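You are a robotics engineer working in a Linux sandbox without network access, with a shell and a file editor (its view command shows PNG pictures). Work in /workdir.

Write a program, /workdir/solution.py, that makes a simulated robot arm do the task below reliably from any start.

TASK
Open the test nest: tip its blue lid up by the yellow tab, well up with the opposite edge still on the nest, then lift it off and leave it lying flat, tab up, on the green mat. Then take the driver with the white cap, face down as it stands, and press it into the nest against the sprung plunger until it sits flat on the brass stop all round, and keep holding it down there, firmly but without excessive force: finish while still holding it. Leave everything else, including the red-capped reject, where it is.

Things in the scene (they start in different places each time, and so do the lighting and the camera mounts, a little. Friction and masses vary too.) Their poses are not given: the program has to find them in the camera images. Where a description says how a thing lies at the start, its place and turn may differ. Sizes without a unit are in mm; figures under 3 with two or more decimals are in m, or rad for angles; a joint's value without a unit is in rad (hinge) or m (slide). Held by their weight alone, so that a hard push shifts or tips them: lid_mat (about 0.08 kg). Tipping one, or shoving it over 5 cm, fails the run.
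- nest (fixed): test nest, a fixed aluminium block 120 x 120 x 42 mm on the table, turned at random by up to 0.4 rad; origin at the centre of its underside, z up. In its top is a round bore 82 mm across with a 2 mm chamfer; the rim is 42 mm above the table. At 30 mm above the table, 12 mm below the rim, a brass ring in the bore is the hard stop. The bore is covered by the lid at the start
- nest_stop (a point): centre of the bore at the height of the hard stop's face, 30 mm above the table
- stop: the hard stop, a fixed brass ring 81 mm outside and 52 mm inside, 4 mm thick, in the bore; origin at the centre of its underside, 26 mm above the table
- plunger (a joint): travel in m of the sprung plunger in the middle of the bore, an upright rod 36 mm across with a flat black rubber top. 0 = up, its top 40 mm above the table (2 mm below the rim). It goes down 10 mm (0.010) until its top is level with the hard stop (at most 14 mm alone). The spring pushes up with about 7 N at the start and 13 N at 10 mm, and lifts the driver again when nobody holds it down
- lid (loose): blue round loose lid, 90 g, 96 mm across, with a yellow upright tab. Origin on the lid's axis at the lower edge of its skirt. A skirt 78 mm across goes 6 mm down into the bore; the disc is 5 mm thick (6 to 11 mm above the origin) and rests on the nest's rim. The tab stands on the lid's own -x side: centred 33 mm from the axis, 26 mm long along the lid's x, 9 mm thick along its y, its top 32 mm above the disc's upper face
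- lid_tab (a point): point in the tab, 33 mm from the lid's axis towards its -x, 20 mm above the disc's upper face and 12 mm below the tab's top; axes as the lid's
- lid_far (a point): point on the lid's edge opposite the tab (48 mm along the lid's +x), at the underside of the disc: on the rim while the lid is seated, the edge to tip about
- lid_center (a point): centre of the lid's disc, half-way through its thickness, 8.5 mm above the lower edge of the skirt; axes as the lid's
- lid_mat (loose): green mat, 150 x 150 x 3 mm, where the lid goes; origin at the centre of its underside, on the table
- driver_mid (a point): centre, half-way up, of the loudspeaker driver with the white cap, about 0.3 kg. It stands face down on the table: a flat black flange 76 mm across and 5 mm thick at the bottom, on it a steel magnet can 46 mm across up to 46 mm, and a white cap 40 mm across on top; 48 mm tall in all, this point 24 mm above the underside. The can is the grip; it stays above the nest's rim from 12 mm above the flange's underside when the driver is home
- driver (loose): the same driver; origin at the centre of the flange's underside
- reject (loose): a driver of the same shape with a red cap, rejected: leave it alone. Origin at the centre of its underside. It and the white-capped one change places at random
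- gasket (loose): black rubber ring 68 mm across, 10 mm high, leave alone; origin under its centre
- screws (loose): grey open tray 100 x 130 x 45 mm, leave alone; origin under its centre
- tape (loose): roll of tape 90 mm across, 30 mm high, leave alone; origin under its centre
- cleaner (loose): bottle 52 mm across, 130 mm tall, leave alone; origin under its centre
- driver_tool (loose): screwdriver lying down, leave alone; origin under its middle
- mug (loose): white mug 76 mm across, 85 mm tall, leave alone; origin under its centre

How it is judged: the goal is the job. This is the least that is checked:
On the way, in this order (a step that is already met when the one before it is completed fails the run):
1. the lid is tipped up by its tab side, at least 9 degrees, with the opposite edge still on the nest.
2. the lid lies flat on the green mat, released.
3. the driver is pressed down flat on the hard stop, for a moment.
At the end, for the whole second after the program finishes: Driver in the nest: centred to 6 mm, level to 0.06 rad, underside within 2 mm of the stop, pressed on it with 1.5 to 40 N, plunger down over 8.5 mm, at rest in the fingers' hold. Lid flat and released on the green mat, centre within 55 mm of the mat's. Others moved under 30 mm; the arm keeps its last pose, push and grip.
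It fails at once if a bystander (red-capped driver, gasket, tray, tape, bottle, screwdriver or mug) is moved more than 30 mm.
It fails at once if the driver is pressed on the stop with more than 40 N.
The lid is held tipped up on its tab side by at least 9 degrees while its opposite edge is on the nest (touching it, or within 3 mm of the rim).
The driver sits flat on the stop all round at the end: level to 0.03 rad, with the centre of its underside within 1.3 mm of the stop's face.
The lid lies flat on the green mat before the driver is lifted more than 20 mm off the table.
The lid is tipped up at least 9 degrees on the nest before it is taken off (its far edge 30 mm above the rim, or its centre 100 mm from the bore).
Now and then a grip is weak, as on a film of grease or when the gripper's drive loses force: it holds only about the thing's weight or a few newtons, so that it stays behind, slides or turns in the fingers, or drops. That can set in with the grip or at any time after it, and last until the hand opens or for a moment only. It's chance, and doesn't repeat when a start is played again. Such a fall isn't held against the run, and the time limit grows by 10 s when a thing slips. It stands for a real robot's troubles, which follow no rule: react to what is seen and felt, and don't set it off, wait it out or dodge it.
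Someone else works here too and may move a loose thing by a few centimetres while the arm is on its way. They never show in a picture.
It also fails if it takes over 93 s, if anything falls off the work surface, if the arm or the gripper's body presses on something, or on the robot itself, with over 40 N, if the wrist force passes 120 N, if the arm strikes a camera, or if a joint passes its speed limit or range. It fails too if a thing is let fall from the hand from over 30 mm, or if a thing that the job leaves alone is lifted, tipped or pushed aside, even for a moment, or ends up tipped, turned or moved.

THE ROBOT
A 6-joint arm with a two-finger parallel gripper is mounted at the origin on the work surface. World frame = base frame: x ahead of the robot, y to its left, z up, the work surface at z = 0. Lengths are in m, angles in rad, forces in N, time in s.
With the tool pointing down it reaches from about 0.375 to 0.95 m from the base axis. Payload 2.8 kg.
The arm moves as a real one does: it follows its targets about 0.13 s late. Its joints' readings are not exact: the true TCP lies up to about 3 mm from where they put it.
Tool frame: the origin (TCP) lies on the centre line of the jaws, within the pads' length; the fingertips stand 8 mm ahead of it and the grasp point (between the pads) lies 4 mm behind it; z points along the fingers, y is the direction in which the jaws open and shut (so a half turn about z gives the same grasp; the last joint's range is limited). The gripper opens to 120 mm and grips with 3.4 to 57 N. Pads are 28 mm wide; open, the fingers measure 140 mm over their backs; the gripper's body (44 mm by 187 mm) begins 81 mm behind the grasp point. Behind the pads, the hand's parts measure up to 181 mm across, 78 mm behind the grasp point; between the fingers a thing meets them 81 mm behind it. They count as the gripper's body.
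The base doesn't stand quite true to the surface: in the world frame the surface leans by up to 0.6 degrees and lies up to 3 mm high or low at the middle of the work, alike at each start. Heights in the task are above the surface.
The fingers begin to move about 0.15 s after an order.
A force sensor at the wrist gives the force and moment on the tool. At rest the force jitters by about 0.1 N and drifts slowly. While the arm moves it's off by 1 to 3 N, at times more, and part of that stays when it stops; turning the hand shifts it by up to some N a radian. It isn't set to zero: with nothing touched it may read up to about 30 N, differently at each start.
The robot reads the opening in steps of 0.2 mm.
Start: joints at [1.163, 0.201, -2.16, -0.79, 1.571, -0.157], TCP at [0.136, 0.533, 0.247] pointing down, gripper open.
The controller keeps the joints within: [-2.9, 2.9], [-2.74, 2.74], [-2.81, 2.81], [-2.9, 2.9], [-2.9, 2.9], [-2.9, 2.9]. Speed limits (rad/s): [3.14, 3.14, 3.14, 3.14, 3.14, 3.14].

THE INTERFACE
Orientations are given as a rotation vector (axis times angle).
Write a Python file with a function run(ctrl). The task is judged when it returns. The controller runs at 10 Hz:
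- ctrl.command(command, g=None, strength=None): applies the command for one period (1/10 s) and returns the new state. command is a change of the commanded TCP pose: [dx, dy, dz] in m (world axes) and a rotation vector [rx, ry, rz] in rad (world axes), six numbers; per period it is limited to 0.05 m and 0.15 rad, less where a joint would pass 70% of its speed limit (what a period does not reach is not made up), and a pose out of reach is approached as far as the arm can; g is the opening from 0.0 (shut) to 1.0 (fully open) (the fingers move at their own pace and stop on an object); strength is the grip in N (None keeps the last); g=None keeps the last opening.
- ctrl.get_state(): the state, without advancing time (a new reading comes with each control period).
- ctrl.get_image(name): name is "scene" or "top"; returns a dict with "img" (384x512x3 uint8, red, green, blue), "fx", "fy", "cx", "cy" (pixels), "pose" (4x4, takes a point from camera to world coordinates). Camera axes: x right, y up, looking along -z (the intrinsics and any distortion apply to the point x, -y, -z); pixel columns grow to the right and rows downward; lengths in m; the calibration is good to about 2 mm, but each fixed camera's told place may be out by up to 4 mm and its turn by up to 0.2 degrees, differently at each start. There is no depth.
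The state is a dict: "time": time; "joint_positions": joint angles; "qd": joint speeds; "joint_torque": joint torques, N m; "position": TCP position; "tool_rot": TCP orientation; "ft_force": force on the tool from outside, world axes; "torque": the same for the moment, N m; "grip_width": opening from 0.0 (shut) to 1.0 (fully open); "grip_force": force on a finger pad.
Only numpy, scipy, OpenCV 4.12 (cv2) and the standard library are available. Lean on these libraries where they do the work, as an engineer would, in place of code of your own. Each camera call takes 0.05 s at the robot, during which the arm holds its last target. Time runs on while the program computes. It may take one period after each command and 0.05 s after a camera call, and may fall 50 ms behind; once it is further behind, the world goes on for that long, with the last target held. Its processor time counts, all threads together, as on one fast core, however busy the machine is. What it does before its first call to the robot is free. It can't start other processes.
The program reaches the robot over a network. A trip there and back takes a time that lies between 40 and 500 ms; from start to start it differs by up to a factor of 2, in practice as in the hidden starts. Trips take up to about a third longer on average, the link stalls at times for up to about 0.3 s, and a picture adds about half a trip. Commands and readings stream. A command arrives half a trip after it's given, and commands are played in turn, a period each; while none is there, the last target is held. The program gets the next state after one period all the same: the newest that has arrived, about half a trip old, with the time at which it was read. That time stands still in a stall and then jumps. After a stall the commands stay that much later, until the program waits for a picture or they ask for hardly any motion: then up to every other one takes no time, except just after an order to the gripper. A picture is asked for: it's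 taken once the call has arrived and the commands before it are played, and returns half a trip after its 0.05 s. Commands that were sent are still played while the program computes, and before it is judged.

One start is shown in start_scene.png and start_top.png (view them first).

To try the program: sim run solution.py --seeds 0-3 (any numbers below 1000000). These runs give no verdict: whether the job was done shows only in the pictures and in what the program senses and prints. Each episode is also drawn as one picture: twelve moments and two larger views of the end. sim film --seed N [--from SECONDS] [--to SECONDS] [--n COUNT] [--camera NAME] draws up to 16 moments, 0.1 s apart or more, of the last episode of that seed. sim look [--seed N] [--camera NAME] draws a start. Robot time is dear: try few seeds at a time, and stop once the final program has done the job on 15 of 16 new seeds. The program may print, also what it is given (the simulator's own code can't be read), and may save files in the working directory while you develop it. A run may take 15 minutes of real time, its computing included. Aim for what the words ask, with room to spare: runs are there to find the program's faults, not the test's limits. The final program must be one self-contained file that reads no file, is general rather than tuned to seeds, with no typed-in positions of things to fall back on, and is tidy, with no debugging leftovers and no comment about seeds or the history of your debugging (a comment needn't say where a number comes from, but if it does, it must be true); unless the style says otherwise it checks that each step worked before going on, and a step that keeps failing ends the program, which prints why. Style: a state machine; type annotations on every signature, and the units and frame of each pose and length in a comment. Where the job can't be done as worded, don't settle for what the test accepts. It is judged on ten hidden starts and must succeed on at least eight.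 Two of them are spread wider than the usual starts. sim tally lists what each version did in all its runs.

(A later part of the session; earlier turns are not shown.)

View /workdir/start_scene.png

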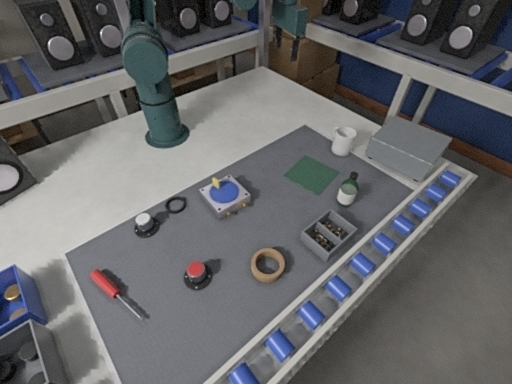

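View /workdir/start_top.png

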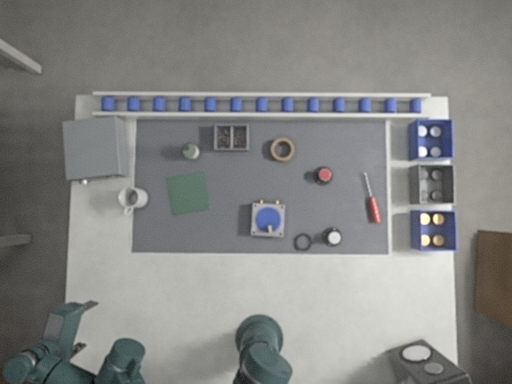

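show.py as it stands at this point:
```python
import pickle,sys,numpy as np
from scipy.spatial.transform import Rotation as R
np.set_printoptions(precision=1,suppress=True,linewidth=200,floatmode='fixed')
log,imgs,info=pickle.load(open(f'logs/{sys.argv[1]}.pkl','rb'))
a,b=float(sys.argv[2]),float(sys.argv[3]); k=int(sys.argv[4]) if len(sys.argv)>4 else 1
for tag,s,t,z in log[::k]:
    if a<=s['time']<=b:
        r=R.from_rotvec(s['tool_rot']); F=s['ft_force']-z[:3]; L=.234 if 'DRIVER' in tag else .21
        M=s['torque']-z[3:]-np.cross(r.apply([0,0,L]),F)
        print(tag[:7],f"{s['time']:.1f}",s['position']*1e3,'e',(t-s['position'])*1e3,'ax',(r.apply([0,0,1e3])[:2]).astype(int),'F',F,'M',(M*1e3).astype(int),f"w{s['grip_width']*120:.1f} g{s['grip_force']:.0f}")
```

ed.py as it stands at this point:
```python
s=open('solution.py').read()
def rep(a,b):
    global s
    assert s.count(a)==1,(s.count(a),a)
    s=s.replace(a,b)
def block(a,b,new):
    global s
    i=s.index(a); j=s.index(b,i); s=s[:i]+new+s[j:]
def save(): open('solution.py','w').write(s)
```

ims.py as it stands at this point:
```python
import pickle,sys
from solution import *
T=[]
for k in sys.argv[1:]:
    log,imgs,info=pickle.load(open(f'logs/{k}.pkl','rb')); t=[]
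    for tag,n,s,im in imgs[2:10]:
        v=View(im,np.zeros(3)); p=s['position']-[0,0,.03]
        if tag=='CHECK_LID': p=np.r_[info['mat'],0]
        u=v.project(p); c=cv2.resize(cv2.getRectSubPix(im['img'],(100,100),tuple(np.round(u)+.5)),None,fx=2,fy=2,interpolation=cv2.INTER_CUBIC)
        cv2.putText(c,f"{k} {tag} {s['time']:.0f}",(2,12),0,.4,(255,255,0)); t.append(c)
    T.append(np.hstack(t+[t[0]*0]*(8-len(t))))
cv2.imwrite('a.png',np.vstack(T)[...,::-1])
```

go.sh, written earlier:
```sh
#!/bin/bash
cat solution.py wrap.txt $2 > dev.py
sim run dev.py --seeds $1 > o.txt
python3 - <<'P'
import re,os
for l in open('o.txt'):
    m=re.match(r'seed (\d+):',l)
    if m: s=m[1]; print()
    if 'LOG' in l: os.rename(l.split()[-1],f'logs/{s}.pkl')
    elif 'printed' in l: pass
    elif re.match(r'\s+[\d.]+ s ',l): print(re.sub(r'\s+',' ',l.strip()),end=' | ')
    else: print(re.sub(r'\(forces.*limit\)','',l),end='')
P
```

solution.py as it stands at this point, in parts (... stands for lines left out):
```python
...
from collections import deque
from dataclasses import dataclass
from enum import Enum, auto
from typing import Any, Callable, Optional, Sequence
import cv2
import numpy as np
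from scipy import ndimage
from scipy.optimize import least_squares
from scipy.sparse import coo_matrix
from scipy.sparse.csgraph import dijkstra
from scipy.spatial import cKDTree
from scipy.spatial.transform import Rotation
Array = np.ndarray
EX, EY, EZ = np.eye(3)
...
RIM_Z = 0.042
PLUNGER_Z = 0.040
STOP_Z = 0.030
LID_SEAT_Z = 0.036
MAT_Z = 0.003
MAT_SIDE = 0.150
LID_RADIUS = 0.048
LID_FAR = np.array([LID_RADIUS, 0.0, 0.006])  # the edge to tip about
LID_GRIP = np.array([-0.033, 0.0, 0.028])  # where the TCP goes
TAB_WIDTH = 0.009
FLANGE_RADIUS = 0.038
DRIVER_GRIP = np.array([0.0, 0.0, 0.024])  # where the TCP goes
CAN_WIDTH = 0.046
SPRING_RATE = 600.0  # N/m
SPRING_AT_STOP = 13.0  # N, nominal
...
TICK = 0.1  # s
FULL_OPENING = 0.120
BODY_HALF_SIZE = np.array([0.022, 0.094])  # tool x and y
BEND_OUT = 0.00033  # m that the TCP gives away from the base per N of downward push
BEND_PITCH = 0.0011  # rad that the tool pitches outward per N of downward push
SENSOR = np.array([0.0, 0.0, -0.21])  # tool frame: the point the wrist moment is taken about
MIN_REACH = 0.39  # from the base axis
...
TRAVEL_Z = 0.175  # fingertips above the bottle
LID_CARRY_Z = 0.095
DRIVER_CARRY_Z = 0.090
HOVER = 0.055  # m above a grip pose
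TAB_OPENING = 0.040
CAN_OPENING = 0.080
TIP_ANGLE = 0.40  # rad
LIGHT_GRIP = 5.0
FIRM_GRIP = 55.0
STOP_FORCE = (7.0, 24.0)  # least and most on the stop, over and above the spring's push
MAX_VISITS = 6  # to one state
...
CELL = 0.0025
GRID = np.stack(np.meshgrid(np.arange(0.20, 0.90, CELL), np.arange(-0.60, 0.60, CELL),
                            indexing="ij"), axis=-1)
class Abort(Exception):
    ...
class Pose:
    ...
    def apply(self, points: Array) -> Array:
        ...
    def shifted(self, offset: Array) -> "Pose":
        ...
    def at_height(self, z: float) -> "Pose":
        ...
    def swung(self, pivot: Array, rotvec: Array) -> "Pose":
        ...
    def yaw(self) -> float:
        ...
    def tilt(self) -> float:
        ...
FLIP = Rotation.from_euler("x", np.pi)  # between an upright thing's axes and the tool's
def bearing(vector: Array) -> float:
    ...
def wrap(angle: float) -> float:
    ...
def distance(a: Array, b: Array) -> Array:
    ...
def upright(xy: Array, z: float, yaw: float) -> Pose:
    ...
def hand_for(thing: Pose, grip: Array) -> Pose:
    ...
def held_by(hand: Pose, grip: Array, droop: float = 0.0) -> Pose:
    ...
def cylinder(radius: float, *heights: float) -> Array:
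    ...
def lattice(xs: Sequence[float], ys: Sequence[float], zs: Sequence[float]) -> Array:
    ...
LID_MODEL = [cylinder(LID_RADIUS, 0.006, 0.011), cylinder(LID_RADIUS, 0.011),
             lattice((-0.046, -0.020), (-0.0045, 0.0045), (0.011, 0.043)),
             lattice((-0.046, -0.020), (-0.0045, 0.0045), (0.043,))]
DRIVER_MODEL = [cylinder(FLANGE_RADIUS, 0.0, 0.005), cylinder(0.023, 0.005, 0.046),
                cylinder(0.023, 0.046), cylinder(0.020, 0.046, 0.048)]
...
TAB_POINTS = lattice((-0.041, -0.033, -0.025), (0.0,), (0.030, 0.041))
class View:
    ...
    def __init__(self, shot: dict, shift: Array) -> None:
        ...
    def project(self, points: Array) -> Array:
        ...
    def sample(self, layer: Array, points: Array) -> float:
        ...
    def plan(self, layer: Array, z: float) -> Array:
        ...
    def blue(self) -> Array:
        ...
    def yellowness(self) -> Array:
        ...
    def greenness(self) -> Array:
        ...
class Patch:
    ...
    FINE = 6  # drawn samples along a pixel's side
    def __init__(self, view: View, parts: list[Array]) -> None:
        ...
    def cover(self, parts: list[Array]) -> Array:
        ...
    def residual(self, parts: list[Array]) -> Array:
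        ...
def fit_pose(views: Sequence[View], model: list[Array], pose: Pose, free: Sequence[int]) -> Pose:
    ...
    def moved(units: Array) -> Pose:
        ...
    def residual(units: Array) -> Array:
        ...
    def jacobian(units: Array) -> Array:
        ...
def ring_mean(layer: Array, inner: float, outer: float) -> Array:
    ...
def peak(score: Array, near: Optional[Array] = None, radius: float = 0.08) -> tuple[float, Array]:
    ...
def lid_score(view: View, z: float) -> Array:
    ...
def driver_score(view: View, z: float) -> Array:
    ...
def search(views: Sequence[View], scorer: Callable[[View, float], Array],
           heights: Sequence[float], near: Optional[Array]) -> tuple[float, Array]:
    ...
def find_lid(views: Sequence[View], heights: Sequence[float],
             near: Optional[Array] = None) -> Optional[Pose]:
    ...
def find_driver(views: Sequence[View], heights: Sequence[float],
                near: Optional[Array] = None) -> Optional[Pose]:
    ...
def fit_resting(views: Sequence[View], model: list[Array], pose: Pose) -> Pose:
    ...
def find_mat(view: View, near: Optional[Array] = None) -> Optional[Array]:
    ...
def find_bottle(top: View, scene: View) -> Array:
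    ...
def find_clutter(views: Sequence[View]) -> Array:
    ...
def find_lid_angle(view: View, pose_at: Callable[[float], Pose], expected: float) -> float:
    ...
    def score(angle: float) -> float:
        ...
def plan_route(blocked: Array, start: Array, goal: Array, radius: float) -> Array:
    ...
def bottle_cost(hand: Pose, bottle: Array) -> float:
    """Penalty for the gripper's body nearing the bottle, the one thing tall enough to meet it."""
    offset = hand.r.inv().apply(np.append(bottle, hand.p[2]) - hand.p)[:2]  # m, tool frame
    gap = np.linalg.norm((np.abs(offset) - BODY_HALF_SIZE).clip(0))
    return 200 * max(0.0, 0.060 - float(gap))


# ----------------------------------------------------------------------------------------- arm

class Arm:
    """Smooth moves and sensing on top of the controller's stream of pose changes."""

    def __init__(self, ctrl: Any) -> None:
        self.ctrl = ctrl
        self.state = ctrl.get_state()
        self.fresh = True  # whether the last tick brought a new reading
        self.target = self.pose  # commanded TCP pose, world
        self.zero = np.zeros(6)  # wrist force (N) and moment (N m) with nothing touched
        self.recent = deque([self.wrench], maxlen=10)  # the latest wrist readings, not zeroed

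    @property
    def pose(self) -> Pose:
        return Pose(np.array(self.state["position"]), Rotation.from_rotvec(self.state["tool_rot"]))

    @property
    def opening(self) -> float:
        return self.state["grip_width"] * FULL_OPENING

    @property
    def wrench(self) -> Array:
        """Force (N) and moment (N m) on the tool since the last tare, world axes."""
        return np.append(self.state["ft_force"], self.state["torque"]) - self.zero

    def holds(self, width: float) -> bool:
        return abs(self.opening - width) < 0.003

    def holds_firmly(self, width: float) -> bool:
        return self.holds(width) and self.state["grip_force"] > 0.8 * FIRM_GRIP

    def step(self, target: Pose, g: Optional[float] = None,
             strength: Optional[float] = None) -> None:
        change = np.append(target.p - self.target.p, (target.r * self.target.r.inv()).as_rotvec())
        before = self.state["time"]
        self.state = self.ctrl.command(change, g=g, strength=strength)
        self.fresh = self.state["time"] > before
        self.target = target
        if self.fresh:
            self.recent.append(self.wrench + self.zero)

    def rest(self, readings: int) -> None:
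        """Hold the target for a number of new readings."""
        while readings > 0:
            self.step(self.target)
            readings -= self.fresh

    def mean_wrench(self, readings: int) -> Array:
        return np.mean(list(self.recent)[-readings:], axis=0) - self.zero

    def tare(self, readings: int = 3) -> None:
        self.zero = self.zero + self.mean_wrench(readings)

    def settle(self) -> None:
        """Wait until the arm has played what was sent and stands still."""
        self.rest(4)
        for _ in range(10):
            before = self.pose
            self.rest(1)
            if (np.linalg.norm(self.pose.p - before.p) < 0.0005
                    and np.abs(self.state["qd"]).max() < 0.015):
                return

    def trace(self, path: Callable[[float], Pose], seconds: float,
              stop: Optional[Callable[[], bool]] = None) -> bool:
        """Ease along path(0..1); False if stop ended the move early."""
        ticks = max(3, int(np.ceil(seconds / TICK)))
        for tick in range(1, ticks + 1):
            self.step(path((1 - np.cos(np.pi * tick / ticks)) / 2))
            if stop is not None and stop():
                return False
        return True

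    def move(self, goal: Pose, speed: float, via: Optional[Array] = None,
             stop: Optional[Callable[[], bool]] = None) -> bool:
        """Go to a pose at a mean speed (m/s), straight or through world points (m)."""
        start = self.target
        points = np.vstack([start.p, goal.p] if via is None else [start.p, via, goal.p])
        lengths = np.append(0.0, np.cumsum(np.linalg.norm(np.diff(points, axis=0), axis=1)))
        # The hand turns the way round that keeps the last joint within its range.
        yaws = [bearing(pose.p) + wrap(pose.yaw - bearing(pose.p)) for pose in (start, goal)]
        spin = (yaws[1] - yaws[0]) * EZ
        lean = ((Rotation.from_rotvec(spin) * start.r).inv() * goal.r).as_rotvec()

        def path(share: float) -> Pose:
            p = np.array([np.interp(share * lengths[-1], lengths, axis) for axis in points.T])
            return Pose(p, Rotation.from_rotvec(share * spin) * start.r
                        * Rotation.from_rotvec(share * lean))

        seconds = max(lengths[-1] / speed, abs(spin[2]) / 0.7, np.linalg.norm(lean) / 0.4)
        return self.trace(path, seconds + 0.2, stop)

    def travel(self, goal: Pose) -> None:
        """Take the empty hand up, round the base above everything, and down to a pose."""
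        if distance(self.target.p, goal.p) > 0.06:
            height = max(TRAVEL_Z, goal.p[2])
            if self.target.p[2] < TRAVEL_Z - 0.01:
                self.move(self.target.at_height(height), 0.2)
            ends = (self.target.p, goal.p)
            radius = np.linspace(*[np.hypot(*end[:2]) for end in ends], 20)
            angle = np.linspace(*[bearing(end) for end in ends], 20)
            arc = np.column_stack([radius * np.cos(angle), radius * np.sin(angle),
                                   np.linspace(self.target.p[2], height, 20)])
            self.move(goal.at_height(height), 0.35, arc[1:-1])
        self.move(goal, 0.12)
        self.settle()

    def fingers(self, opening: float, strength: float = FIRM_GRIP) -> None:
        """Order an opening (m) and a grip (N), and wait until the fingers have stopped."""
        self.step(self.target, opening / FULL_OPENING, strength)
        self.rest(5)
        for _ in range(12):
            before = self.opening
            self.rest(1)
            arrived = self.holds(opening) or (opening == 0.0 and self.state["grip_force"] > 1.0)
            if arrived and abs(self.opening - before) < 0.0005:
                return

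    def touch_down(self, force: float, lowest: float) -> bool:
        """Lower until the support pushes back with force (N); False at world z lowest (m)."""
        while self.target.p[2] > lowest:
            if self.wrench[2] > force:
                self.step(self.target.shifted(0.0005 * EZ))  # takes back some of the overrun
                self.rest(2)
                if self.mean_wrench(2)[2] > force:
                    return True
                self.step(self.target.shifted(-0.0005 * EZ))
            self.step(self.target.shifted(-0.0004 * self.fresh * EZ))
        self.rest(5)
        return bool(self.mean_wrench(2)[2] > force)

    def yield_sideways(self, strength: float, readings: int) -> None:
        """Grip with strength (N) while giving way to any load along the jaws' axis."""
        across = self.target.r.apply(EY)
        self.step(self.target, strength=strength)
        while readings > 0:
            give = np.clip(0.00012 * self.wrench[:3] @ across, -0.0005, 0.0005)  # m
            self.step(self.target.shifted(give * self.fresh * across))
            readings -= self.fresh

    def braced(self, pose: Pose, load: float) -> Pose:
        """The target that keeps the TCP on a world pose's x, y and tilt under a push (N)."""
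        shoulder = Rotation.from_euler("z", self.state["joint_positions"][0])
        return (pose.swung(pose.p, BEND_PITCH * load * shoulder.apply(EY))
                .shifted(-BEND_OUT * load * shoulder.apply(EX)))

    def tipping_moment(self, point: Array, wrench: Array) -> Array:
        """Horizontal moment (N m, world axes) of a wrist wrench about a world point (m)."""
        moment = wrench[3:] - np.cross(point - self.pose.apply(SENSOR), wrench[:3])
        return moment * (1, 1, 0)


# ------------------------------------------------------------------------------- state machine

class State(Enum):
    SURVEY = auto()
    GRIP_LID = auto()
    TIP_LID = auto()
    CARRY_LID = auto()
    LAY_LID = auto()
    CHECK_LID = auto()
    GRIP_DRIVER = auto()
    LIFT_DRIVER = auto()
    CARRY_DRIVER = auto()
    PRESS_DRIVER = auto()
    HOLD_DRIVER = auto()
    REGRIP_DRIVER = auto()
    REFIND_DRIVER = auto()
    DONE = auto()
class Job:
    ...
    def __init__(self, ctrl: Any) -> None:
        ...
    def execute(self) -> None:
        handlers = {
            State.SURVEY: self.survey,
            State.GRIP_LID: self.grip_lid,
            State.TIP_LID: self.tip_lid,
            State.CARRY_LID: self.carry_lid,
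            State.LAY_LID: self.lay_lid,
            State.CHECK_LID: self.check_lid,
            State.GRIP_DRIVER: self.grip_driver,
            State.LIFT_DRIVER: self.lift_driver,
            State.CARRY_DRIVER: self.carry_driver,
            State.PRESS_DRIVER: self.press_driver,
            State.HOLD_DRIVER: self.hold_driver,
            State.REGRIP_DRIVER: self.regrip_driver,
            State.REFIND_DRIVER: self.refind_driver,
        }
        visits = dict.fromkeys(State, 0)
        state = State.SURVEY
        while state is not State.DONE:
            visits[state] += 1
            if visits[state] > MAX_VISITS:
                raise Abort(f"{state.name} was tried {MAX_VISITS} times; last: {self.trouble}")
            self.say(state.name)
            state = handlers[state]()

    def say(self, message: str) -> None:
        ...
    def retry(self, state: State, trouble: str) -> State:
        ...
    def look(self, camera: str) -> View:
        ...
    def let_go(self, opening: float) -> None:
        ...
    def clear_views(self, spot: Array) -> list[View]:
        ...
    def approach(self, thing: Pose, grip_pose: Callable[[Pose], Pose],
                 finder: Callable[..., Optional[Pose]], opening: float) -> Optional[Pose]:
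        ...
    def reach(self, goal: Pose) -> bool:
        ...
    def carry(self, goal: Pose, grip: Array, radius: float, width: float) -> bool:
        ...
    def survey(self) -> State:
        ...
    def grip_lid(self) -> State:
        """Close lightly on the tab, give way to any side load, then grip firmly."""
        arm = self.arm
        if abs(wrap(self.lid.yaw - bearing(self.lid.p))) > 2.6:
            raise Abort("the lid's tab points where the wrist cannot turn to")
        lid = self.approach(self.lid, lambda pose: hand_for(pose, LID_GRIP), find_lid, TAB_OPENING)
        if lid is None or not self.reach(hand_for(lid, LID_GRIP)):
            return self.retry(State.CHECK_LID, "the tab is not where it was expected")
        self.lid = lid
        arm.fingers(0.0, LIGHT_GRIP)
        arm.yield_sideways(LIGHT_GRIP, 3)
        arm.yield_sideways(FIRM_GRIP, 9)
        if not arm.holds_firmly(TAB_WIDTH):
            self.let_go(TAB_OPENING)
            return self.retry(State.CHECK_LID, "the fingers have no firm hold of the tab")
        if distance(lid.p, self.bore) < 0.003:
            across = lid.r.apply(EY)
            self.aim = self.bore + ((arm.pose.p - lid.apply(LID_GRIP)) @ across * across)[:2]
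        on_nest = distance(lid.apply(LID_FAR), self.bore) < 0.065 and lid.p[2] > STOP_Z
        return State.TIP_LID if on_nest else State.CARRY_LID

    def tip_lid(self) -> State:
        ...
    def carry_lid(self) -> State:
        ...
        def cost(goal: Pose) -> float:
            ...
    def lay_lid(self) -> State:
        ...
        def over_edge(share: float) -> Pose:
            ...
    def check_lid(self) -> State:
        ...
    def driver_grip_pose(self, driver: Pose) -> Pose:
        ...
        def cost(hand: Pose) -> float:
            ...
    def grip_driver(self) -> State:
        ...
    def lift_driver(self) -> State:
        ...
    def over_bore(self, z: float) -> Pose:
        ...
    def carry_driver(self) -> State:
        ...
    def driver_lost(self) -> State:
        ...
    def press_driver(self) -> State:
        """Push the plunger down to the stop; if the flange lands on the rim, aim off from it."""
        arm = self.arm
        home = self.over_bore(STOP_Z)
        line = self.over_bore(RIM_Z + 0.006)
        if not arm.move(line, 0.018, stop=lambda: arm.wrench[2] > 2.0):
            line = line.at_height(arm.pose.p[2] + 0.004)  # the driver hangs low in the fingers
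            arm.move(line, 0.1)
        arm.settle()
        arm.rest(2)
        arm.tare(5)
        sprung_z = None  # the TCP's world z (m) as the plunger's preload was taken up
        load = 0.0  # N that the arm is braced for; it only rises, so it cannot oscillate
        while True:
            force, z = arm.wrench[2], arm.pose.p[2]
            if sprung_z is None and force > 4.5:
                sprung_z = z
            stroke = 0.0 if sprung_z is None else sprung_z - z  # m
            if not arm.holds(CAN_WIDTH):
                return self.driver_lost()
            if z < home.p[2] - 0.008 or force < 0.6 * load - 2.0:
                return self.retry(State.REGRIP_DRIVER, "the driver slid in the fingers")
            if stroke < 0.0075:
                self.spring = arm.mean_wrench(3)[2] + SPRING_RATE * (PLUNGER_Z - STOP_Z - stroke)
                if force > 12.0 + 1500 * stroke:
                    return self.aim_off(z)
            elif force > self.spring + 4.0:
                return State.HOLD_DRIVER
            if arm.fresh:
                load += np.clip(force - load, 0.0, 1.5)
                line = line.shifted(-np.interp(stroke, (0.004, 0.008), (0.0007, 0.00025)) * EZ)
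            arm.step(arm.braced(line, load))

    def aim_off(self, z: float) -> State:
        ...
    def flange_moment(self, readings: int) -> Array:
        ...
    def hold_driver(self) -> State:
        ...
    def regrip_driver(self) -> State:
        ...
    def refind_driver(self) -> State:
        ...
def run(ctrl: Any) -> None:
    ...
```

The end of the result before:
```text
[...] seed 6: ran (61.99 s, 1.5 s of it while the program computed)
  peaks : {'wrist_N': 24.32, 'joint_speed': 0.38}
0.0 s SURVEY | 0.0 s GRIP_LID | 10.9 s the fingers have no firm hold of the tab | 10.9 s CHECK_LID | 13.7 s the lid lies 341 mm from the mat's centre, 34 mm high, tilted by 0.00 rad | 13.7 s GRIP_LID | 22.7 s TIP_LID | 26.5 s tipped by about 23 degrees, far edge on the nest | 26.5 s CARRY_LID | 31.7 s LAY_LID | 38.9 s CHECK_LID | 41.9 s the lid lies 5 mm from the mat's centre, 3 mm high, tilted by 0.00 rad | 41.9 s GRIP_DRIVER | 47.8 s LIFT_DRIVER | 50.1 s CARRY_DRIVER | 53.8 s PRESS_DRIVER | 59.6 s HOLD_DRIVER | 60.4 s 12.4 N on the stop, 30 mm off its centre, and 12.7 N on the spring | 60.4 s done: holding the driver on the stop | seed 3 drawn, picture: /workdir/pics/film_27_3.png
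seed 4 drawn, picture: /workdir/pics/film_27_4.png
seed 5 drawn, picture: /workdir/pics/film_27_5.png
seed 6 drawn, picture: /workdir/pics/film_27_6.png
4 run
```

```bash
cd /workdir; python3 show.py 4 42.3 48 2; echo;  python3 show.py 5 45 49 3; echo; python3 show.py 6 7 9.6 2
```

```text
PRESS_D 42.3 [543.3  70.7  71.6] e [ 0.3 -0.0  0.4] ax [0 0] F [-0.4 -0.0 -2.2] M [ 11 -60  -1] w45.2 g55
PRESS_D 42.6 [543.4  70.7  71.6] e [0.2 0.0 0.4] ax [0 0] F [-0.0 -0.1 -2.2] M [19 39 12] w45.2 g55
PRESS_D 42.8 [543.4  70.7  71.6] e [ 0.2  0.0 -0.3] ax [0 0] F [ 0.2 -0.1 -0.0] M [23 37  2] w45.2 g55
PRESS_D 43.0 [543.4  70.7  71.6] e [ 0.2  0.0 -1.7] ax [0 0] F [-0.1 -0.2  0.0] M [ 58 -33   0] w45.2 g55
PRESS_D 43.2 [543.3  70.7  70.8] e [ 0.3  0.0 -2.3] ax [0 0] F [-0.0 -0.3 -0.1] M [71 -4  0] w45.2 g55
PRESS_D 43.3 [543.1  70.7  69.5] e [ 0.5 -0.0 -2.4] ax [0 0] F [ 0.1  0.0 -0.7] M [2 3 1] w45.2 g55
PRESS_D 43.5 [543.2  70.7  68.1] e [ 0.4 -0.0 -2.4] ax [0 0] F [-0.1  0.1 -0.3] M [ -8 -24  -7] w45.2 g55
PRESS_D 43.8 [543.4  70.7  66.7] e [ 0.2  0.0 -2.4] ax [0 0] F [ 0.4  0.1 -0.2] M [-5 69  2] w45.2 g55
PRESS_D 44.0 [543.2  70.7  65.2] e [ 0.4  0.0 -2.3] ax [0 0] F [ 0.5  0.1 -0.3] M [-9 96  0] w45.2 g55
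PRESS_D 44.2 [543.0  70.7  63.7] e [ 0.6 -0.0 -2.2] ax [0 0] F [ 0.4  0.0 -0.2] M [ 2 72 -4] w45.2 g55
PRESS_D 44.4 [543.5  70.7  62.5] e [ 0.1 -0.0 -2.4] ax [0 0] F [ 0.0 -0.0 -0.2] M [19 -5 -6] w45.2 g55
PRESS_D 44.6 [543.7  70.7  61.7] e [-0.7  0.0 -3.0] ax [1 0] F [-4.0 -0.1  6.8] M [  22 -167  -17] w45.2 g55
PRESS_D 44.8 [543.7  70.7  60.3] e [-1.6  0.1 -3.0] ax [1 0] F [-3.3  0.1  7.9] M [-32 -89 -12] w45.2 g55
PRESS_D 45.0 [543.7  70.7  59.1] e [-2.6  0.1 -3.2] ax [0 0] F [-3.2  0.2  8.1] M [ -34 -107    2] w45.2 g55
PRESS_D 45.1 [543.7  70.7  58.5] e [-2.9  0.1 -4.0] ax [0 0] F [-2.1 -0.2  8.7] M [ 50 -48  -1] w45.2 g55
PRESS_D 45.3 [543.6  70.7  57.7] e [-3.0  0.1 -4.6] ax [0 0] F [-0.7 -0.1  9.3] M [ 16 -81   6] w45.2 g55
PRESS_D 45.5 [543.6  70.7  56.5] e [-3.1  0.1 -4.8] ax [0 0] F [-0.4 -0.2 10.0] M [ 19 -61  -1] w45.2 g55
PRESS_D 45.8 [543.5  70.7  55.3] e [-3.2  0.1 -4.6] ax [0 0] F [ 0.3 -0.0 10.7] M [-12  -7  -5] w45.2 g55
PRESS_D 46.0 [543.6  70.7  54.1] e [-3.7  0.1 -4.2] ax [0 0] F [-0.8 -0.2 11.4] M [ 23 -92   3] w45.2 g55
PRESS_D 46.2 [543.6  70.7  53.1] e [-3.9  0.1 -3.8] ax [0 0] F [-1.1 -0.4 11.8] M [  84 -144   -1] w45.2 g55
PRESS_D 46.4 [543.5  70.7  52.6] e [-4.0  0.1 -3.7] ax [-1  0] F [-0.9 -0.2 12.3] M [  22 -140   -2] w45.2 g55
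PRESS_D 46.5 [543.5  70.7  52.2] e [-4.0  0.1 -3.8] ax [-1  0] F [-1.3 -0.3 13.4] M [  45 -121   -5] w45.2 g55
PRESS_D 46.8 [543.6  70.7  52.1] e [-4.9  0.2 -4.3] ax [0 0] F [-4.4 -0.5 18.3] M [  99 -224   -8] w45.2 g55
HOLD_DR 47.0 [543.6  70.7  52.1] e [-4.9  0.2 -4.2] ax [0 0] F [-8.0 -0.3 23.4] M [  46 -388  -14] w45.2 g55
HOLD_DR 47.1 [543.6  70.7  52.1] e [-4.9  0.2 -4.2] ax [0 0] F [-8.1 -0.4 23.4] M [  78 -397  -11] w45.2 g55
HOLD_DR 47.3 [543.6  70.7  52.1] e [-4.9  0.2 -4.2] ax [0 0] F [-7.9 -0.4 23.2] M [  73 -347  -14] w45.2 g55
HOLD_DR 47.5 [543.6  70.7  52.1] e [-4.9  0.2 -4.2] ax [0 0] F [-7.9 -0.4 23.7] M [  73 -368   -8] w45.2 g55

PRESS_D 45.0 [642.1  16.3  63.6] e [ 1.0 -0.3 -2.8] ax [-2  0] F [-0.1  0.0 -0.0] M [ -3 -38   5] w45.2 g55
PRESS_D 45.4 [642.9  16.2  62.2] e [-0.4 -0.2 -3.5] ax [0 0] F [-3.5  0.0  7.5] M [52 13 18] w45.2 g55
PRESS_D 45.7 [642.9  16.2  60.2] e [-1.8 -0.0 -3.6] ax [0 0] F [-3.6 -0.5  8.6] M [128 -67  13] w45.2 g55
PRESS_D 46.0 [642.9  16.2  58.9] e [-2.7  0.1 -4.4] ax [0 0] F [-3.2 -0.2  9.5] M [ 36 -39   4] w45.2 g55
PRESS_D 46.3 [642.8  16.2  57.7] e [-2.9  0.1 -5.2] ax [-1  0] F [-1.1 -0.7 10.3] M [137 -44  12] w45.2 g55
PRESS_D 46.6 [642.7  16.2  56.2] e [-3.0  0.1 -5.2] ax [-1  0] F [-0.5 -0.6 10.9] M [103  16   3] w45.2 g55
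PRESS_D 46.9 [642.7  16.2  54.5] e [-3.4  0.1 -4.6] ax [-2  0] F [-1.0 -0.6 12.0] M [103 -15   6] w45.2 g55
PRESS_D 47.2 [642.7  16.2  53.3] e [-3.6  0.2 -4.1] ax [-2  0] F [-1.5 -0.3 12.4] M [ 39 -98  15] w45.2 g55
PRESS_D 47.5 [642.7  16.2  52.8] e [-3.7  0.2 -4.4] ax [-2  0] F [-0.9 -0.6 13.0] M [112 -32   6] w45.2 g55
HOLD_DR 47.8 [642.8  16.2  52.8] e [-4.4  0.3 -4.9] ax [-1  0] F [-6.3 -0.4 19.9] M [ 180 -233   16] w45.2 g55
HOLD_DR 48.1 [642.9  16.2  52.8] e [-4.4  0.3 -4.8] ax [-1  0] F [-9.7 -0.1 24.2] M [ 169 -327   19] w45.2 g55
HOLD_DR 48.4 [642.9  16.2  52.8] e [-4.4  0.3 -4.8] ax [-1  0] F [-9.6 -0.2 24.2] M [ 174 -336   25] w45.2 g55

GRIP_LI 7.2 [ 457.0 -107.2   63.6] e [ 0.5 -0.3  0.4] ax [0 0] F [-0.2 -0.2  0.2] M [ 38 -44  -3] w40.0 g0
GRIP_LI 7.4 [ 457.1 -107.2   63.6] e [ 0.4 -0.3  0.4] ax [0 0] F [-0.0  0.1  0.0] M [-21   7  -7] w40.0 g0
GRIP_LI 7.6 [ 457.1 -107.2   63.5] e [ 0.4 -0.3  0.5] ax [0 1] F [-0.0 -0.2 -0.3] M [44  1  5] w40.0 g0
GRIP_LI 7.8 [ 457.1 -107.3   63.5] e [ 0.4 -0.2  0.5] ax [-1  0] F [ 0.2 -0.3 -0.3] M [-19  48   2] w9.0 g5
GRIP_LI 8.0 [ 457.1 -107.3   63.5] e [ 0.4 -0.2  0.5] ax [0 0] F [0.0 0.0 0.3] M [-69  31  -2] w9.0 g5
GRIP_LI 8.2 [ 457.1 -107.3   63.5] e [ 0.4 -0.2  0.5] ax [0 0] F [-0.4  0.2  0.4] M [-81 -59  -4] w9.0 g5
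GRIP_LI 8.4 [ 457.1 -107.3   63.5] e [ 0.4 -0.2  0.5] ax [0 0] F [0.0 0.1 0.2] M [-81  43 -10] w9.0 g5
GRIP_LI 8.6 [ 457.1 -107.3   63.5] e [ 0.4 -0.1  0.5] ax [0 0] F [-0.0  0.2  0.4] M [-100   52  -33] w8.8 g26
GRIP_LI 8.8 [ 457.1 -107.3   63.5] e [ 0.4 -0.1  0.5] ax [0 0] F [-0.3  0.2  0.8] M [-106   -2   -6] w8.8 g26
GRIP_LI 9.0 [ 457.1 -107.3   63.5] e [ 0.4 -0.1  0.5] ax [0 0] F [0.0 0.4 0.6] M [-143   61  -27] w8.8 g26
GRIP_LI 9.2 [ 457.1 -107.3   63.5] e [0.5 0.0 0.5] ax [0 0] F [-0.0  0.1  0.4] M [-80  43  -9] w8.8 g26
GRIP_LI 9.4 [ 457.1 -107.3   63.5] e [0.5 0.0 0.5] ax [0 0] F [-0.1  0.1  0.3] M [-84  33 -12] w8.8 g26
```

```bash
cd /workdir; python3 - <<'E'
from ed import *
rep("""        while True:
            force, z = arm.wrench[2], arm.pose.p[2]
""","""        highest = 0.0  # N
        while True:
            force, z = arm.wrench[2], arm.pose.p[2]
            highest = max(highest, force)
""")
rep("force < 0.6 * load - 2.0","force < 0.6 * highest - 2.0")
rep("""                load += np.clip(force - load, 0.0, 1.5)
""","""                coming = force if stroke < 0.0075 else self.spring + 10.0  # N
                load += np.clip(coming - load, 0.0, 1.2)
""")
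rep("""        if not arm.holds_firmly(TAB_WIDTH):
            self.let_go(TAB_OPENING)
            return self.retry(State.CHECK_LID, "the""","""        if not arm.holds_firmly(TAB_WIDTH):
            state = State.GRIP_LID if arm.holds(TAB_WIDTH) else State.CHECK_LID
            self.let_go(TAB_OPENING)
            return self.retry(state, "the""")
save()
E
cat > f1.txt <<'E'
def _fault(s,g,strength):
    if s.tag=='GRIP_DRIVER' and s.seen[s.tag]==1 and s.n==1: s.job.aim=s.job.aim+[.005,-.006]
    if s.tag=='PRESS_DRIVER' and not s.weak and s.job.arm.pose.p[2]<.058: s.weak=True; return g,3.4
    return g,strength
E
cat > f2.txt <<'E'
def _fault(s,g,strength):
    if s.tag=='CARRY_LID' and s.seen[s.tag]==1:
        if s.n==32: return 0.0091/.12,3.4
        if s.n==34: return 0,55
    if s.tag=='GRIP_DRIVER' and s.seen[s.tag]==1 and s.n==1: s.job.aim=s.job.aim+[-.0045,0]
    return g,strength
E
./go.sh 4 f1.txt; ./go.sh 5 f2.txt
```

```text

seed 4: ran (82.74 s, 0.86 s of it while the program computed)
  peaks : {'wrist_N': 21.3, 'joint_speed': 0.42}
0.0 s SURVEY | 0.0 s GRIP_LID | 9.9 s TIP_LID | 14.1 s tipped by about 23 degrees, far edge on the nest | 14.1 s CARRY_LID | 18.6 s LAY_LID | 25.0 s CHECK_LID | 28.1 s the lid lies 7 mm from the mat's centre, 5 mm high, tilted by 0.00 rad | 28.1 s GRIP_DRIVER | 34.1 s LIFT_DRIVER | 36.3 s CARRY_DRIVER | 41.0 s PRESS_DRIVER | 46.2 s the flange landed on the rim | 46.2 s PRESS_DRIVER | 50.5 s the flange landed on the rim | 50.5 s PRESS_DRIVER | 54.8 s the flange landed on the rim | 54.8 s PRESS_DRIVER | 62.4 s the driver slid in the fingers | 62.4 s REGRIP_DRIVER | 67.5 s LIFT_DRIVER | 69.7 s CARRY_DRIVER | 69.7 s PRESS_DRIVER | 74.1 s the flange landed on the rim | 74.1 s PRESS_DRIVER | 80.3 s HOLD_DRIVER | 81.1 s 11.0 N on the stop, 36 mm off its centre, and 12.6 N on the spring | 81.1 s done: holding the driver on the stop | seed 4 drawn, picture: /workdir/pics/film_28_4.png
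1 run

seed 5: ran (75.28 s, 1.23 s of it while the program computed)
  peaks : {'wrist_N': 27.19, 'joint_speed': 0.45}
0.0 s SURVEY | 0.0 s GRIP_LID | 10.3 s TIP_LID | 14.7 s tipped by about 23 degrees, far edge on the nest | 14.7 s CARRY_LID | 21.5 s the lid slipped out of the fingers | 21.5 s CHECK_LID | 24.3 s the lid lies 223 mm from the mat's centre, 1 mm high, tilted by 0.00 rad | 24.3 s GRIP_LID | 34.3 s the fingers have no firm hold of the tab | 34.3 s GRIP_LID | 39.8 s CARRY_LID | 44.0 s LAY_LID | 50.2 s CHECK_LID | 53.1 s the lid lies 3 mm from the mat's centre, 3 mm high, tilted by 0.00 rad | 53.1 s GRIP_DRIVER | 59.5 s LIFT_DRIVER | 62.0 s CARRY_DRIVER | 65.0 s PRESS_DRIVER | 72.8 s HOLD_DRIVER | 73.6 s 16.7 N on the stop, 4 mm off its centre, and 12.8 N on the spring | 73.6 s done: holding the driver on the stop | seed 5 drawn, picture: /workdir/pics/film_29_5.png
1 run
```

```bash
cd /workdir; python3 show.py 4 43.6 45.6 2; echo; python3 show.py 4 48.2 50 2; echo; python3 show.py 4 52.4 54.2 2; echo;  python3 show.py 4 57 70 4; echo; python3 show.py 4 71.6 73.4 2; echo; python3 show.py 4 77 81.1 3; echo; python3 show.py 5 31 33 3;  python3 show.py 5 70 74 3; python3 ims.py 4 5
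```

View /workdir/a.png

```text
PRESS_D 43.7 [547.8  64.8  68.5] e [ 0.7 -0.1 -2.1] ax [-1  1] F [-0.1  0.3 -0.3] M [-69 -21  -3] w45.2 g55
PRESS_D 43.9 [548.4  64.8  67.4] e [ 0.1 -0.1 -2.4] ax [0 1] F [-0.0  0.4  0.1] M [-83 -20   0] w45.2 g55
PRESS_D 44.1 [548.2  64.8  65.9] e [ 0.3 -0.1 -2.3] ax [0 1] F [ 0.2  0.0 -0.4] M [-10  52  -3] w45.2 g55
PRESS_D 44.3 [548.0  64.8  64.3] e [ 0.6 -0.2 -2.1] ax [0 1] F [-0.4 -0.0 -0.3] M [ 14 -83   1] w45.2 g55
PRESS_D 44.5 [549.2  64.6  64.0] e [-1.0  0.0 -3.2] ax [2 0] F [-0.6  0.2  3.9] M [-152  -28   -4] w45.2 g55
PRESS_D 44.7 [550.4  64.5  63.8] e [-3.1  0.2 -4.4] ax [6 0] F [-1.2  0.8 11.0] M [-437  -32  -11] w45.2 g55
PRESS_D 44.9 [551.5  64.3  63.7] e [-4.4  0.4 -4.3] ax [9 0] F [-2.7  0.6 15.8] M [-467 -217  -37] w45.2 g55
PRESS_D 45.1 [551.9  64.3  63.7] e [-4.2  0.4  0.6] ax [11  0] F [-3.0  1.0 19.3] M [-593 -170  -31] w45.2 g55
PRESS_D 45.3 [552.2  64.3  63.6] e [-3.8  0.4  5.4] ax [11  0] F [-3.2  0.6 21.0] M [-534 -200  -32] w45.2 g55
PRESS_D 45.5 [551.2  64.3  63.8] e [-2.6  0.4  5.9] ax [7 0] F [ 1.1 -0.2  7.6] M [-276    5   18] w45.2 g55

PRESS_D 48.3 [547.4  68.3  68.6] e [ 0.8 -0.2 -2.9] ax [-1  1] F [-0.0  0.3  0.1] M [-59 -20  -3] w45.2 g55
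PRESS_D 48.5 [547.1  68.3  66.6] e [ 1.1 -0.2 -2.3] ax [-2  1] F [0.7 0.3 0.1] M [-61 145  -8] w45.2 g55
PRESS_D 48.7 [546.9  68.3  64.8] e [ 1.3 -0.2 -1.9] ax [-2  1] F [ 0.1  0.2 -0.1] M [-62   2  -3] w45.2 g55
PRESS_D 48.9 [547.2  68.3  64.0] e [ 0.6 -0.2 -2.5] ax [-1  1] F [-0.1  0.4  2.5] M [-126  -36   -1] w45.2 g55
PRESS_D 49.1 [548.3  68.1  63.7] e [-1.2  0.0 -3.6] ax [3 0] F [-1.6  0.9 10.4] M [-404 -224  -21] w45.2 g55
PRESS_D 49.3 [549.1  68.1  63.5] e [-2.4  0.1 -3.4] ax [6 0] F [-2.5  0.9 16.3] M [-473 -287  -32] w45.2 g55
PRESS_D 49.5 [549.7  68.0  63.4] e [-2.2  0.1  1.1] ax [8 0] F [-2.7  0.7 20.9] M [-468 -254  -33] w45.2 g55
PRESS_D 49.7 [549.8  68.0  63.4] e [-1.7  0.1  5.5] ax [8 0] F [-2.6  1.0 21.7] M [-543 -261  -20] w45.2 g55
PRESS_D 49.9 [549.3  67.9  63.6] e [-1.1  0.2  6.0] ax [6 0] F [ 1.5  0.3 10.4] M [-379 -132   12] w45.2 g55

PRESS_D 52.5 [546.1  71.4  70.0] e [ 0.6 -0.1 -3.6] ax [-1  1] F [-0.2 -0.1 -0.5] M [-11 -18   7] w45.2 g55
PRESS_D 52.7 [545.8  71.5  67.4] e [ 0.8 -0.2 -2.4] ax [-1  1] F [-0.1 -0.2  0.4] M [ 36 -11  15] w45.2 g55
PRESS_D 52.9 [545.6  71.5  65.7] e [ 1.0 -0.2 -2.1] ax [-2  1] F [0.0 0.0 0.1] M [-1 17 -9] w45.2 g55
PRESS_D 53.1 [545.4  71.5  64.1] e [ 1.2 -0.2 -1.9] ax [-2  1] F [-0.4  0.0  0.8] M [-24 -80  -2] w45.2 g55
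PRESS_D 53.3 [546.3  71.5  63.7] e [-0.1 -0.2 -2.9] ax [0 1] F [-1.0 -0.3  5.7] M [ 123 -219   14] w45.2 g55
PRESS_D 53.5 [547.0  71.7  63.2] e [-1.7 -0.4 -3.8] ax [3 2] F [-3.0  0.2 13.5] M [ 166 -384   -1] w45.2 g55
PRESS_D 53.7 [547.8  71.5  63.1] e [-2.1 -0.2 -1.2] ax [6 1] F [-3.1  0.2 17.2] M [  59 -491   13] w45.2 g55
PRESS_D 53.9 [548.1  71.5  63.0] e [-1.7 -0.1  3.8] ax [7 1] F [-4.1 -0.3 20.9] M [  76 -617   35] w45.2 g55
PRESS_D 54.1 [548.1  71.5  63.0] e [-1.3 -0.2  6.3] ax [7 1] F [-4.0 -0.3 21.0] M [  83 -592   18] w45.2 g55

PRESS_D 57.1 [542.7  69.9  67.2] e [ 0.9 -0.2 -2.2] ax [-1  1] F [0.0 0.0 0.4] M [ 3 -9 -9] w45.2 g55
PRESS_D 57.5 [542.4  69.9  64.2] e [ 1.2 -0.2 -2.0] ax [-2  1] F [ 0.2 -0.0  0.2] M [22 56  0] w45.2 g55
PRESS_D 57.9 [542.3  69.9  61.8] e [ 0.9 -0.2 -2.4] ax [-1  1] F [-3.7  0.2  7.5] M [ 13 -10   4] w45.2 g55
PRESS_D 58.3 [542.2  69.9  59.1] e [-0.6 -0.1 -2.5] ax [-1  1] F [-2.3  0.1  8.6] M [ 42 -22  -6] w45.2 g55
PRESS_D 58.7 [542.1  69.9  57.5] e [-1.7 -0.1 -3.7] ax [-3  1] F [-1.5  0.2  9.6] M [  -3 -116   14] w45.2 g55
PRESS_D 59.1 [541.8  69.9  55.3] e [-1.5 -0.1 -3.7] ax [-4  1] F [0.4 0.4 9.5] M [-30 -45  -8] w45.8 g3
PRESS_D 59.5 [541.4  69.9  52.7] e [-2.0 -0.1 -2.4] ax [-6  1] F [0.1 0.5 9.5] M [-59 -34   8] w45.8 g3
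PRESS_D 59.9 [541.3  69.9  51.8] e [-3.5 -0.0 -2.5] ax [-6  1] F [0.1 0.7 9.2] M [-111  -84    0] w45.8 g3
PRESS_D 60.3 [541.4  69.9  51.8] e [-4.6  0.0 -3.5] ax [-6  1] F [0.4 0.5 9.4] M [-62 -23 -10] w45.8 g3
PRESS_D 60.7 [541.3  69.9  51.8] e [-4.6  0.0 -4.5] ax [-6  1] F [0.4 0.4 9.4] M [-31 -33   0] w45.8 g3
PRESS_D 61.1 [540.7  69.9  50.3] e [-4.0 -0.0 -3.9] ax [-8  1] F [ 1.5 -0.1  8.9] M [ 51 -17  -7] w45.8 g3
PRESS_D 61.5 [539.9  69.9  48.6] e [-3.1 -0.0 -3.3] ax [-11   1] F [ 1.7 -0.2  9.0] M [ 70 -41   7] w45.8 g3
PRESS_D 61.9 [539.1  69.9  47.0] e [-2.3 -0.0 -2.7] ax [-14   1] F [ 2.0 -0.2  8.9] M [67  5 -3] w45.8 g3
PRESS_D 62.3 [539.0  69.9  46.2] e [-2.3  0.0 -2.9] ax [-14   1] F [1.8 0.1 9.9] M [-15 -29  14] w45.8 g4
REGRIP_ 62.7 [539.1  69.9  45.2] e [ 1.2 -0.1 -0.7] ax [-14   1] F [ 1.2 -0.0 10.2] M [  3 -86   0] w45.8 g4
REGRIP_ 63.1 [539.3  69.9  44.4] e [ 4.4 -0.2  2.3] ax [-11   1] F [-4.7 -0.2 10.9] M [  20 -230  -27] w45.8 g5
REGRIP_ 63.5 [541.4  69.8  44.8] e [ 2.3 -0.1  5.1] ax [-3  0] F [-6.9  0.3 10.4] M [ -70 -140   -7] w45.8 g7
REGRIP_ 63.9 [541.4  69.8  45.5] e [ 2.3 -0.1  7.6] ax [-3  0] F [-8.2  0.3  9.8] M [-89 -97   0] w45.8 g7
REGRIP_ 64.3 [541.5  69.9  48.4] e [ 2.2 -0.2  7.9] ax [-4  0] F [-8.3  0.2  7.4] M [-32 -58 -13] w45.8 g6
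REGRIP_ 64.7 [541.8  70.1  51.2] e [ 1.9 -0.4  8.3] ax [-4  1] F [-5.6  0.7  0.9] M [ 19 -86 -37] w45.8 g4
REGRIP_ 65.1 [544.9  69.5  59.0] e [-1.3  0.2 -6.4] ax [3 0] F [ 0.3 -0.3  0.3] M [57 28 -5] w45.8 g3
REGRIP_ 65.5 [543.5  69.7  54.4] e [ 0.2 -0.0 -4.1] ax [0 0] F [0.3 0.4 0.0] M [-68  51  -8] w45.8 g3
REGRIP_ 65.9 [544.3  71.1  51.3] e [-0.6 -1.4 -1.1] ax [4 6] F [0.9 7.3 5.6] M [-914   60   23] w75.4 g0
REGRIP_ 66.3 [543.2  69.9  49.8] e [ 0.1 -0.1  1.5] ax [0 1] F [0.0 0.2 0.0] M [-49  18   7] w79.9 g0
REGRIP_ 66.7 [543.2  69.9  49.7] e [ 0.5 -0.2 14.3] ax [0 1] F [-0.0  0.1 -0.0] M [-48 -11 -12] w79.9 g0
REGRIP_ 67.1 [545.2  69.5  63.8] e [-1.5  0.2  0.2] ax [1 0] F [-0.3 -0.2  0.0] M [ 32 -62  -6] w79.9 g0
REGRIP_ 67.5 [543.9  69.5  63.7] e [-0.2  0.2  0.3] ax [0 0] F [-0.1 -0.0 -0.4] M [  0 -11  -7] w79.9 g0
LIFT_DR 67.9 [543.7  69.5  63.7] e [-0.0  0.2  0.3] ax [0 0] F [-0.0 -0.1  0.3] M [ 36 -10  -3] w79.9 g0
LIFT_DR 68.3 [543.7  69.5  63.7] e [-0.0  0.2  0.3] ax [0 0] F [0.0 0.0 0.2] M [-10  -3  -7] w45.8 g10
LIFT_DR 68.7 [543.7  69.5  63.7] e [-0.0  0.2  0.9] ax [0 0] F [0.0 0.2 0.1] M [-32   6  -8] w45.2 g55
LIFT_DR 69.1 [543.0  69.5  63.9] e [0.7 0.2 9.4] ax [-3  0] F [ 0.1 -0.1 -2.8] M [14 58 -1] w45.2 g55
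LIFT_DR 69.5 [543.7  69.5  72.9] e [-0.0  0.2  1.1] ax [0 0] F [-0.4 -0.1 -2.2] M [ 17 -82  -7] w45.2 g55
PRESS_D 69.9 [543.5  69.5  73.6] e [ 0.1  0.2 -0.6] ax [-1  0] F [-0.4 -0.1 -2.3] M [ 41 -62   2] w45.2 g55

PRESS_D 71.7 [543.0  69.9  68.8] e [ 0.6 -0.2 -2.4] ax [-2  0] F [ 0.1  0.3 -0.1] M [-71  32  -3] w45.2 g55
PRESS_D 71.9 [542.8  69.9  67.3] e [ 0.8 -0.2 -2.3] ax [-2  0] F [-0.4  0.3  0.3] M [-54 -88  -6] w45.2 g55
PRESS_D 72.1 [542.6  69.9  66.2] e [ 0.9 -0.2 -2.6] ax [-2  0] F [-0.3  0.2  0.1] M [-25 -54  -6] w45.2 g55
PRESS_D 72.3 [542.4  69.9  64.5] e [ 1.2 -0.2 -2.3] ax [-3  0] F [-0.2  0.3  0.3] M [-55 -53   5] w45.2 g55
PRESS_D 72.5 [543.6  69.9  63.7] e [-0.0 -0.2 -2.9] ax [0 0] F [-1.4  0.2  2.9] M [-31 -67   8] w45.2 g55
PRESS_D 72.6 [544.1  69.9  63.7] e [-1.3 -0.2 -4.3] ax [0 0] F [-2.6  0.5  6.9] M [-88 -72   8] w45.2 g55
PRESS_D 72.9 [545.9  69.9  63.6] e [-3.1 -0.2 -3.5] ax [7 0] F [-6.9 -0.1 18.2] M [  68 -250   22] w45.2 g55
PRESS_D 73.1 [546.3  69.9  63.5] e [-3.1 -0.2  1.0] ax [8 0] F [-7.6 -0.2 21.4] M [ 111 -280   16] w45.2 g55
PRESS_D 73.3 [546.4  69.9  63.5] e [-2.8 -0.2  5.4] ax [9 0] F [-7.5 -0.0 22.3] M [  66 -257   14] w45.2 g55

PRESS_D 77.2 [539.4  70.1  62.4] e [-0.2 -0.0 -3.0] ax [-1  0] F [-3.0 -0.1  7.3] M [ 36 -47   1] w45.2 g55
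PRESS_D 77.5 [539.4  70.0  60.4] e [-1.3 -0.0 -3.1] ax [-1  0] F [-2.8 -0.2  9.0] M [64 -8 -4] w45.2 g55
PRESS_D 77.8 [539.3  70.0  59.0] e [-2.2  0.0 -3.8] ax [-2  0] F [-1.2 -0.2  9.4] M [55 26 -1] w45.2 g55
PRESS_D 78.1 [539.3  70.0  57.7] e [-2.3  0.0 -4.3] ax [-3  0] F [ 0.3 -0.5 10.1] M [109  42  -3] w45.2 g55
PRESS_D 78.4 [539.3  70.0  56.0] e [-2.7  0.0 -4.1] ax [-3  0] F [ 0.1  0.4 11.3] M [-60   4 -13] w45.2 g55
PRESS_D 78.7 [539.3  70.0  54.6] e [-3.6  0.1 -3.5] ax [-3  0] F [ 0.3 -0.2 11.7] M [58 46  1] w45.2 g55
PRESS_D 79.0 [539.3  70.0  53.9] e [-4.7  0.1 -3.6] ax [-4  0] F [ 0.7 -0.2 12.3] M [44 43 -1] w45.2 g55
PRESS_D 79.3 [539.3  70.0  53.9] e [-5.9  0.1 -4.3] ax [-4  0] F [ 0.7 -0.1 12.3] M [44  7 -5] w45.2 g55
PRESS_D 79.6 [539.3  70.0  53.9] e [-6.5  0.2 -5.1] ax [-4  0] F [ 0.9 -0.2 12.3] M [64 73 -1] w45.2 g55
PRESS_D 79.9 [539.2  70.0  53.9] e [-6.5  0.2 -5.8] ax [-4  0] F [ 0.6 -0.1 12.4] M [ 56 -14  -9] w45.2 g55
PRESS_D 80.2 [539.4  70.0  53.6] e [-6.7  0.2 -6.3] ax [-3  0] F [ 1.2 -0.3 15.8] M [ 92 133  -3] w45.2 g55
HOLD_DR 80.5 [539.7  70.0  53.3] e [-6.9  0.2 -6.2] ax [-3  0] F [ 1.3 -0.4 20.2] M [131 157 -15] w45.2 g55
HOLD_DR 80.8 [539.8  70.0  53.1] e [-7.1  0.2 -6.0] ax [-3  0] F [ 1.8 -0.9 23.3] M [264 333 -13] w45.2 g55

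GRIP_LI 31.0 [478.0 186.0  28.5] e [ 0.4 -0.2  0.2] ax [0 0] F [ 0.0 -0.1  0.0] M [11 -2  4] w36.8 g0
GRIP_LI 31.4 [478.1 186.0  28.6] e [ 0.3 -0.1  0.2] ax [0 0] F [-0.4 -0.5  0.9] M [ 27 -60  10] w9.0 g5
GRIP_LI 31.6 [478.1 186.0  28.5] e [ 0.2 -0.3  0.2] ax [0 0] F [-1.6 -0.2  4.9] M [-85   9 -12] w9.0 g5
GRIP_LI 31.9 [478.1 186.0  28.6] e [ 0.0 -0.5  0.2] ax [0 0] F [-1.7 -0.4  5.0] M [-42  15  -1] w9.0 g5
GRIP_LI 32.2 [478.1 186.0  28.6] e [-0.1 -0.9  0.2] ax [0 0] F [-1.5 -0.4  5.3] M [-65  50  -9] w8.8 g55
GRIP_LI 32.5 [477.8 186.0  28.2] e [-0.0 -1.3  0.6] ax [-1  0] F [-0.1 -0.2  0.4] M [ 16 -42   8] w9.0 g6
GRIP_LI 32.9 [478.1 186.1  28.5] e [-0.4 -1.4  0.3] ax [0 0] F [-0.3 -0.2 -0.7] M [  9 -15   4] w9.0 g6
PRESS_D 70.2 [639.7  16.5  57.0] e [-4.8 -0.2 -6.2] ax [1 1] F [ 4.2  0.9 11.9] M [-42  98   4] w45.2 g55
PRESS_D 70.5 [639.7  16.5  55.5] e [-5.9 -0.1 -5.5] ax [1 1] F [ 4.4  0.9 12.7] M [-31 175 -11] w45.2 g55
PRESS_D 70.8 [639.7  16.5  55.1] e [-7.1  0.1 -5.8] ax [1 1] F [ 4.6  1.1 13.2] M [-108  138  -10] w45.2 g55
PRESS_D 71.1 [639.7  16.5  55.1] e [-8.3  0.2 -6.5] ax [1 1] F [ 4.5  1.1 13.0] M [-94 108  -3] w45.2 g55
PRESS_D 71.4 [639.7  16.5  55.1] e [-8.5  0.2 -7.3] ax [1 1] F [ 4.4  1.0 13.0] M [-89  75  -3] w45.2 g55
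PRESS_D 71.7 [639.7  16.5  55.0] e [-8.5  0.2 -8.0] ax [1 1] F [ 5.3  1.0 12.9] M [-81 141  -1] w45.2 g55
PRESS_D 72.0 [639.6  16.5  54.5] e [-8.4  0.2 -8.2] ax [0 2] F [ 6.3  1.0 13.5] M [-97 149  -3] w45.2 g55
PRESS_D 72.3 [639.6  16.5  53.8] e [-8.4  0.2 -8.3] ax [0 2] F [ 7.5  0.6 14.3] M [-31 166   0] w45.2 g55
PRESS_D 72.6 [639.5  16.6  53.1] e [-8.4  0.2 -8.3] ax [0 2] F [ 8.6  0.6 14.8] M [-26  98  -1] w45.2 g55
HOLD_DR 72.9 [639.7  16.5  52.9] e [-8.5  0.2 -8.6] ax [0 2] F [ 6.7  0.5 20.3] M [ 18 155 -20] w45.2 g55
HOLD_DR 73.2 [639.8  16.5  52.9] e [-8.6  0.2 -8.6] ax [0 1] F [-0.5  1.1 28.2] M [-19 -29 -50] w45.2 g55
HOLD_DR 73.5 [639.8  16.5  52.9] e [-8.6  0.2 -8.6] ax [0 1] F [-1.7  1.2 29.7] M [-28 -59 -54] w45.2 g55
```

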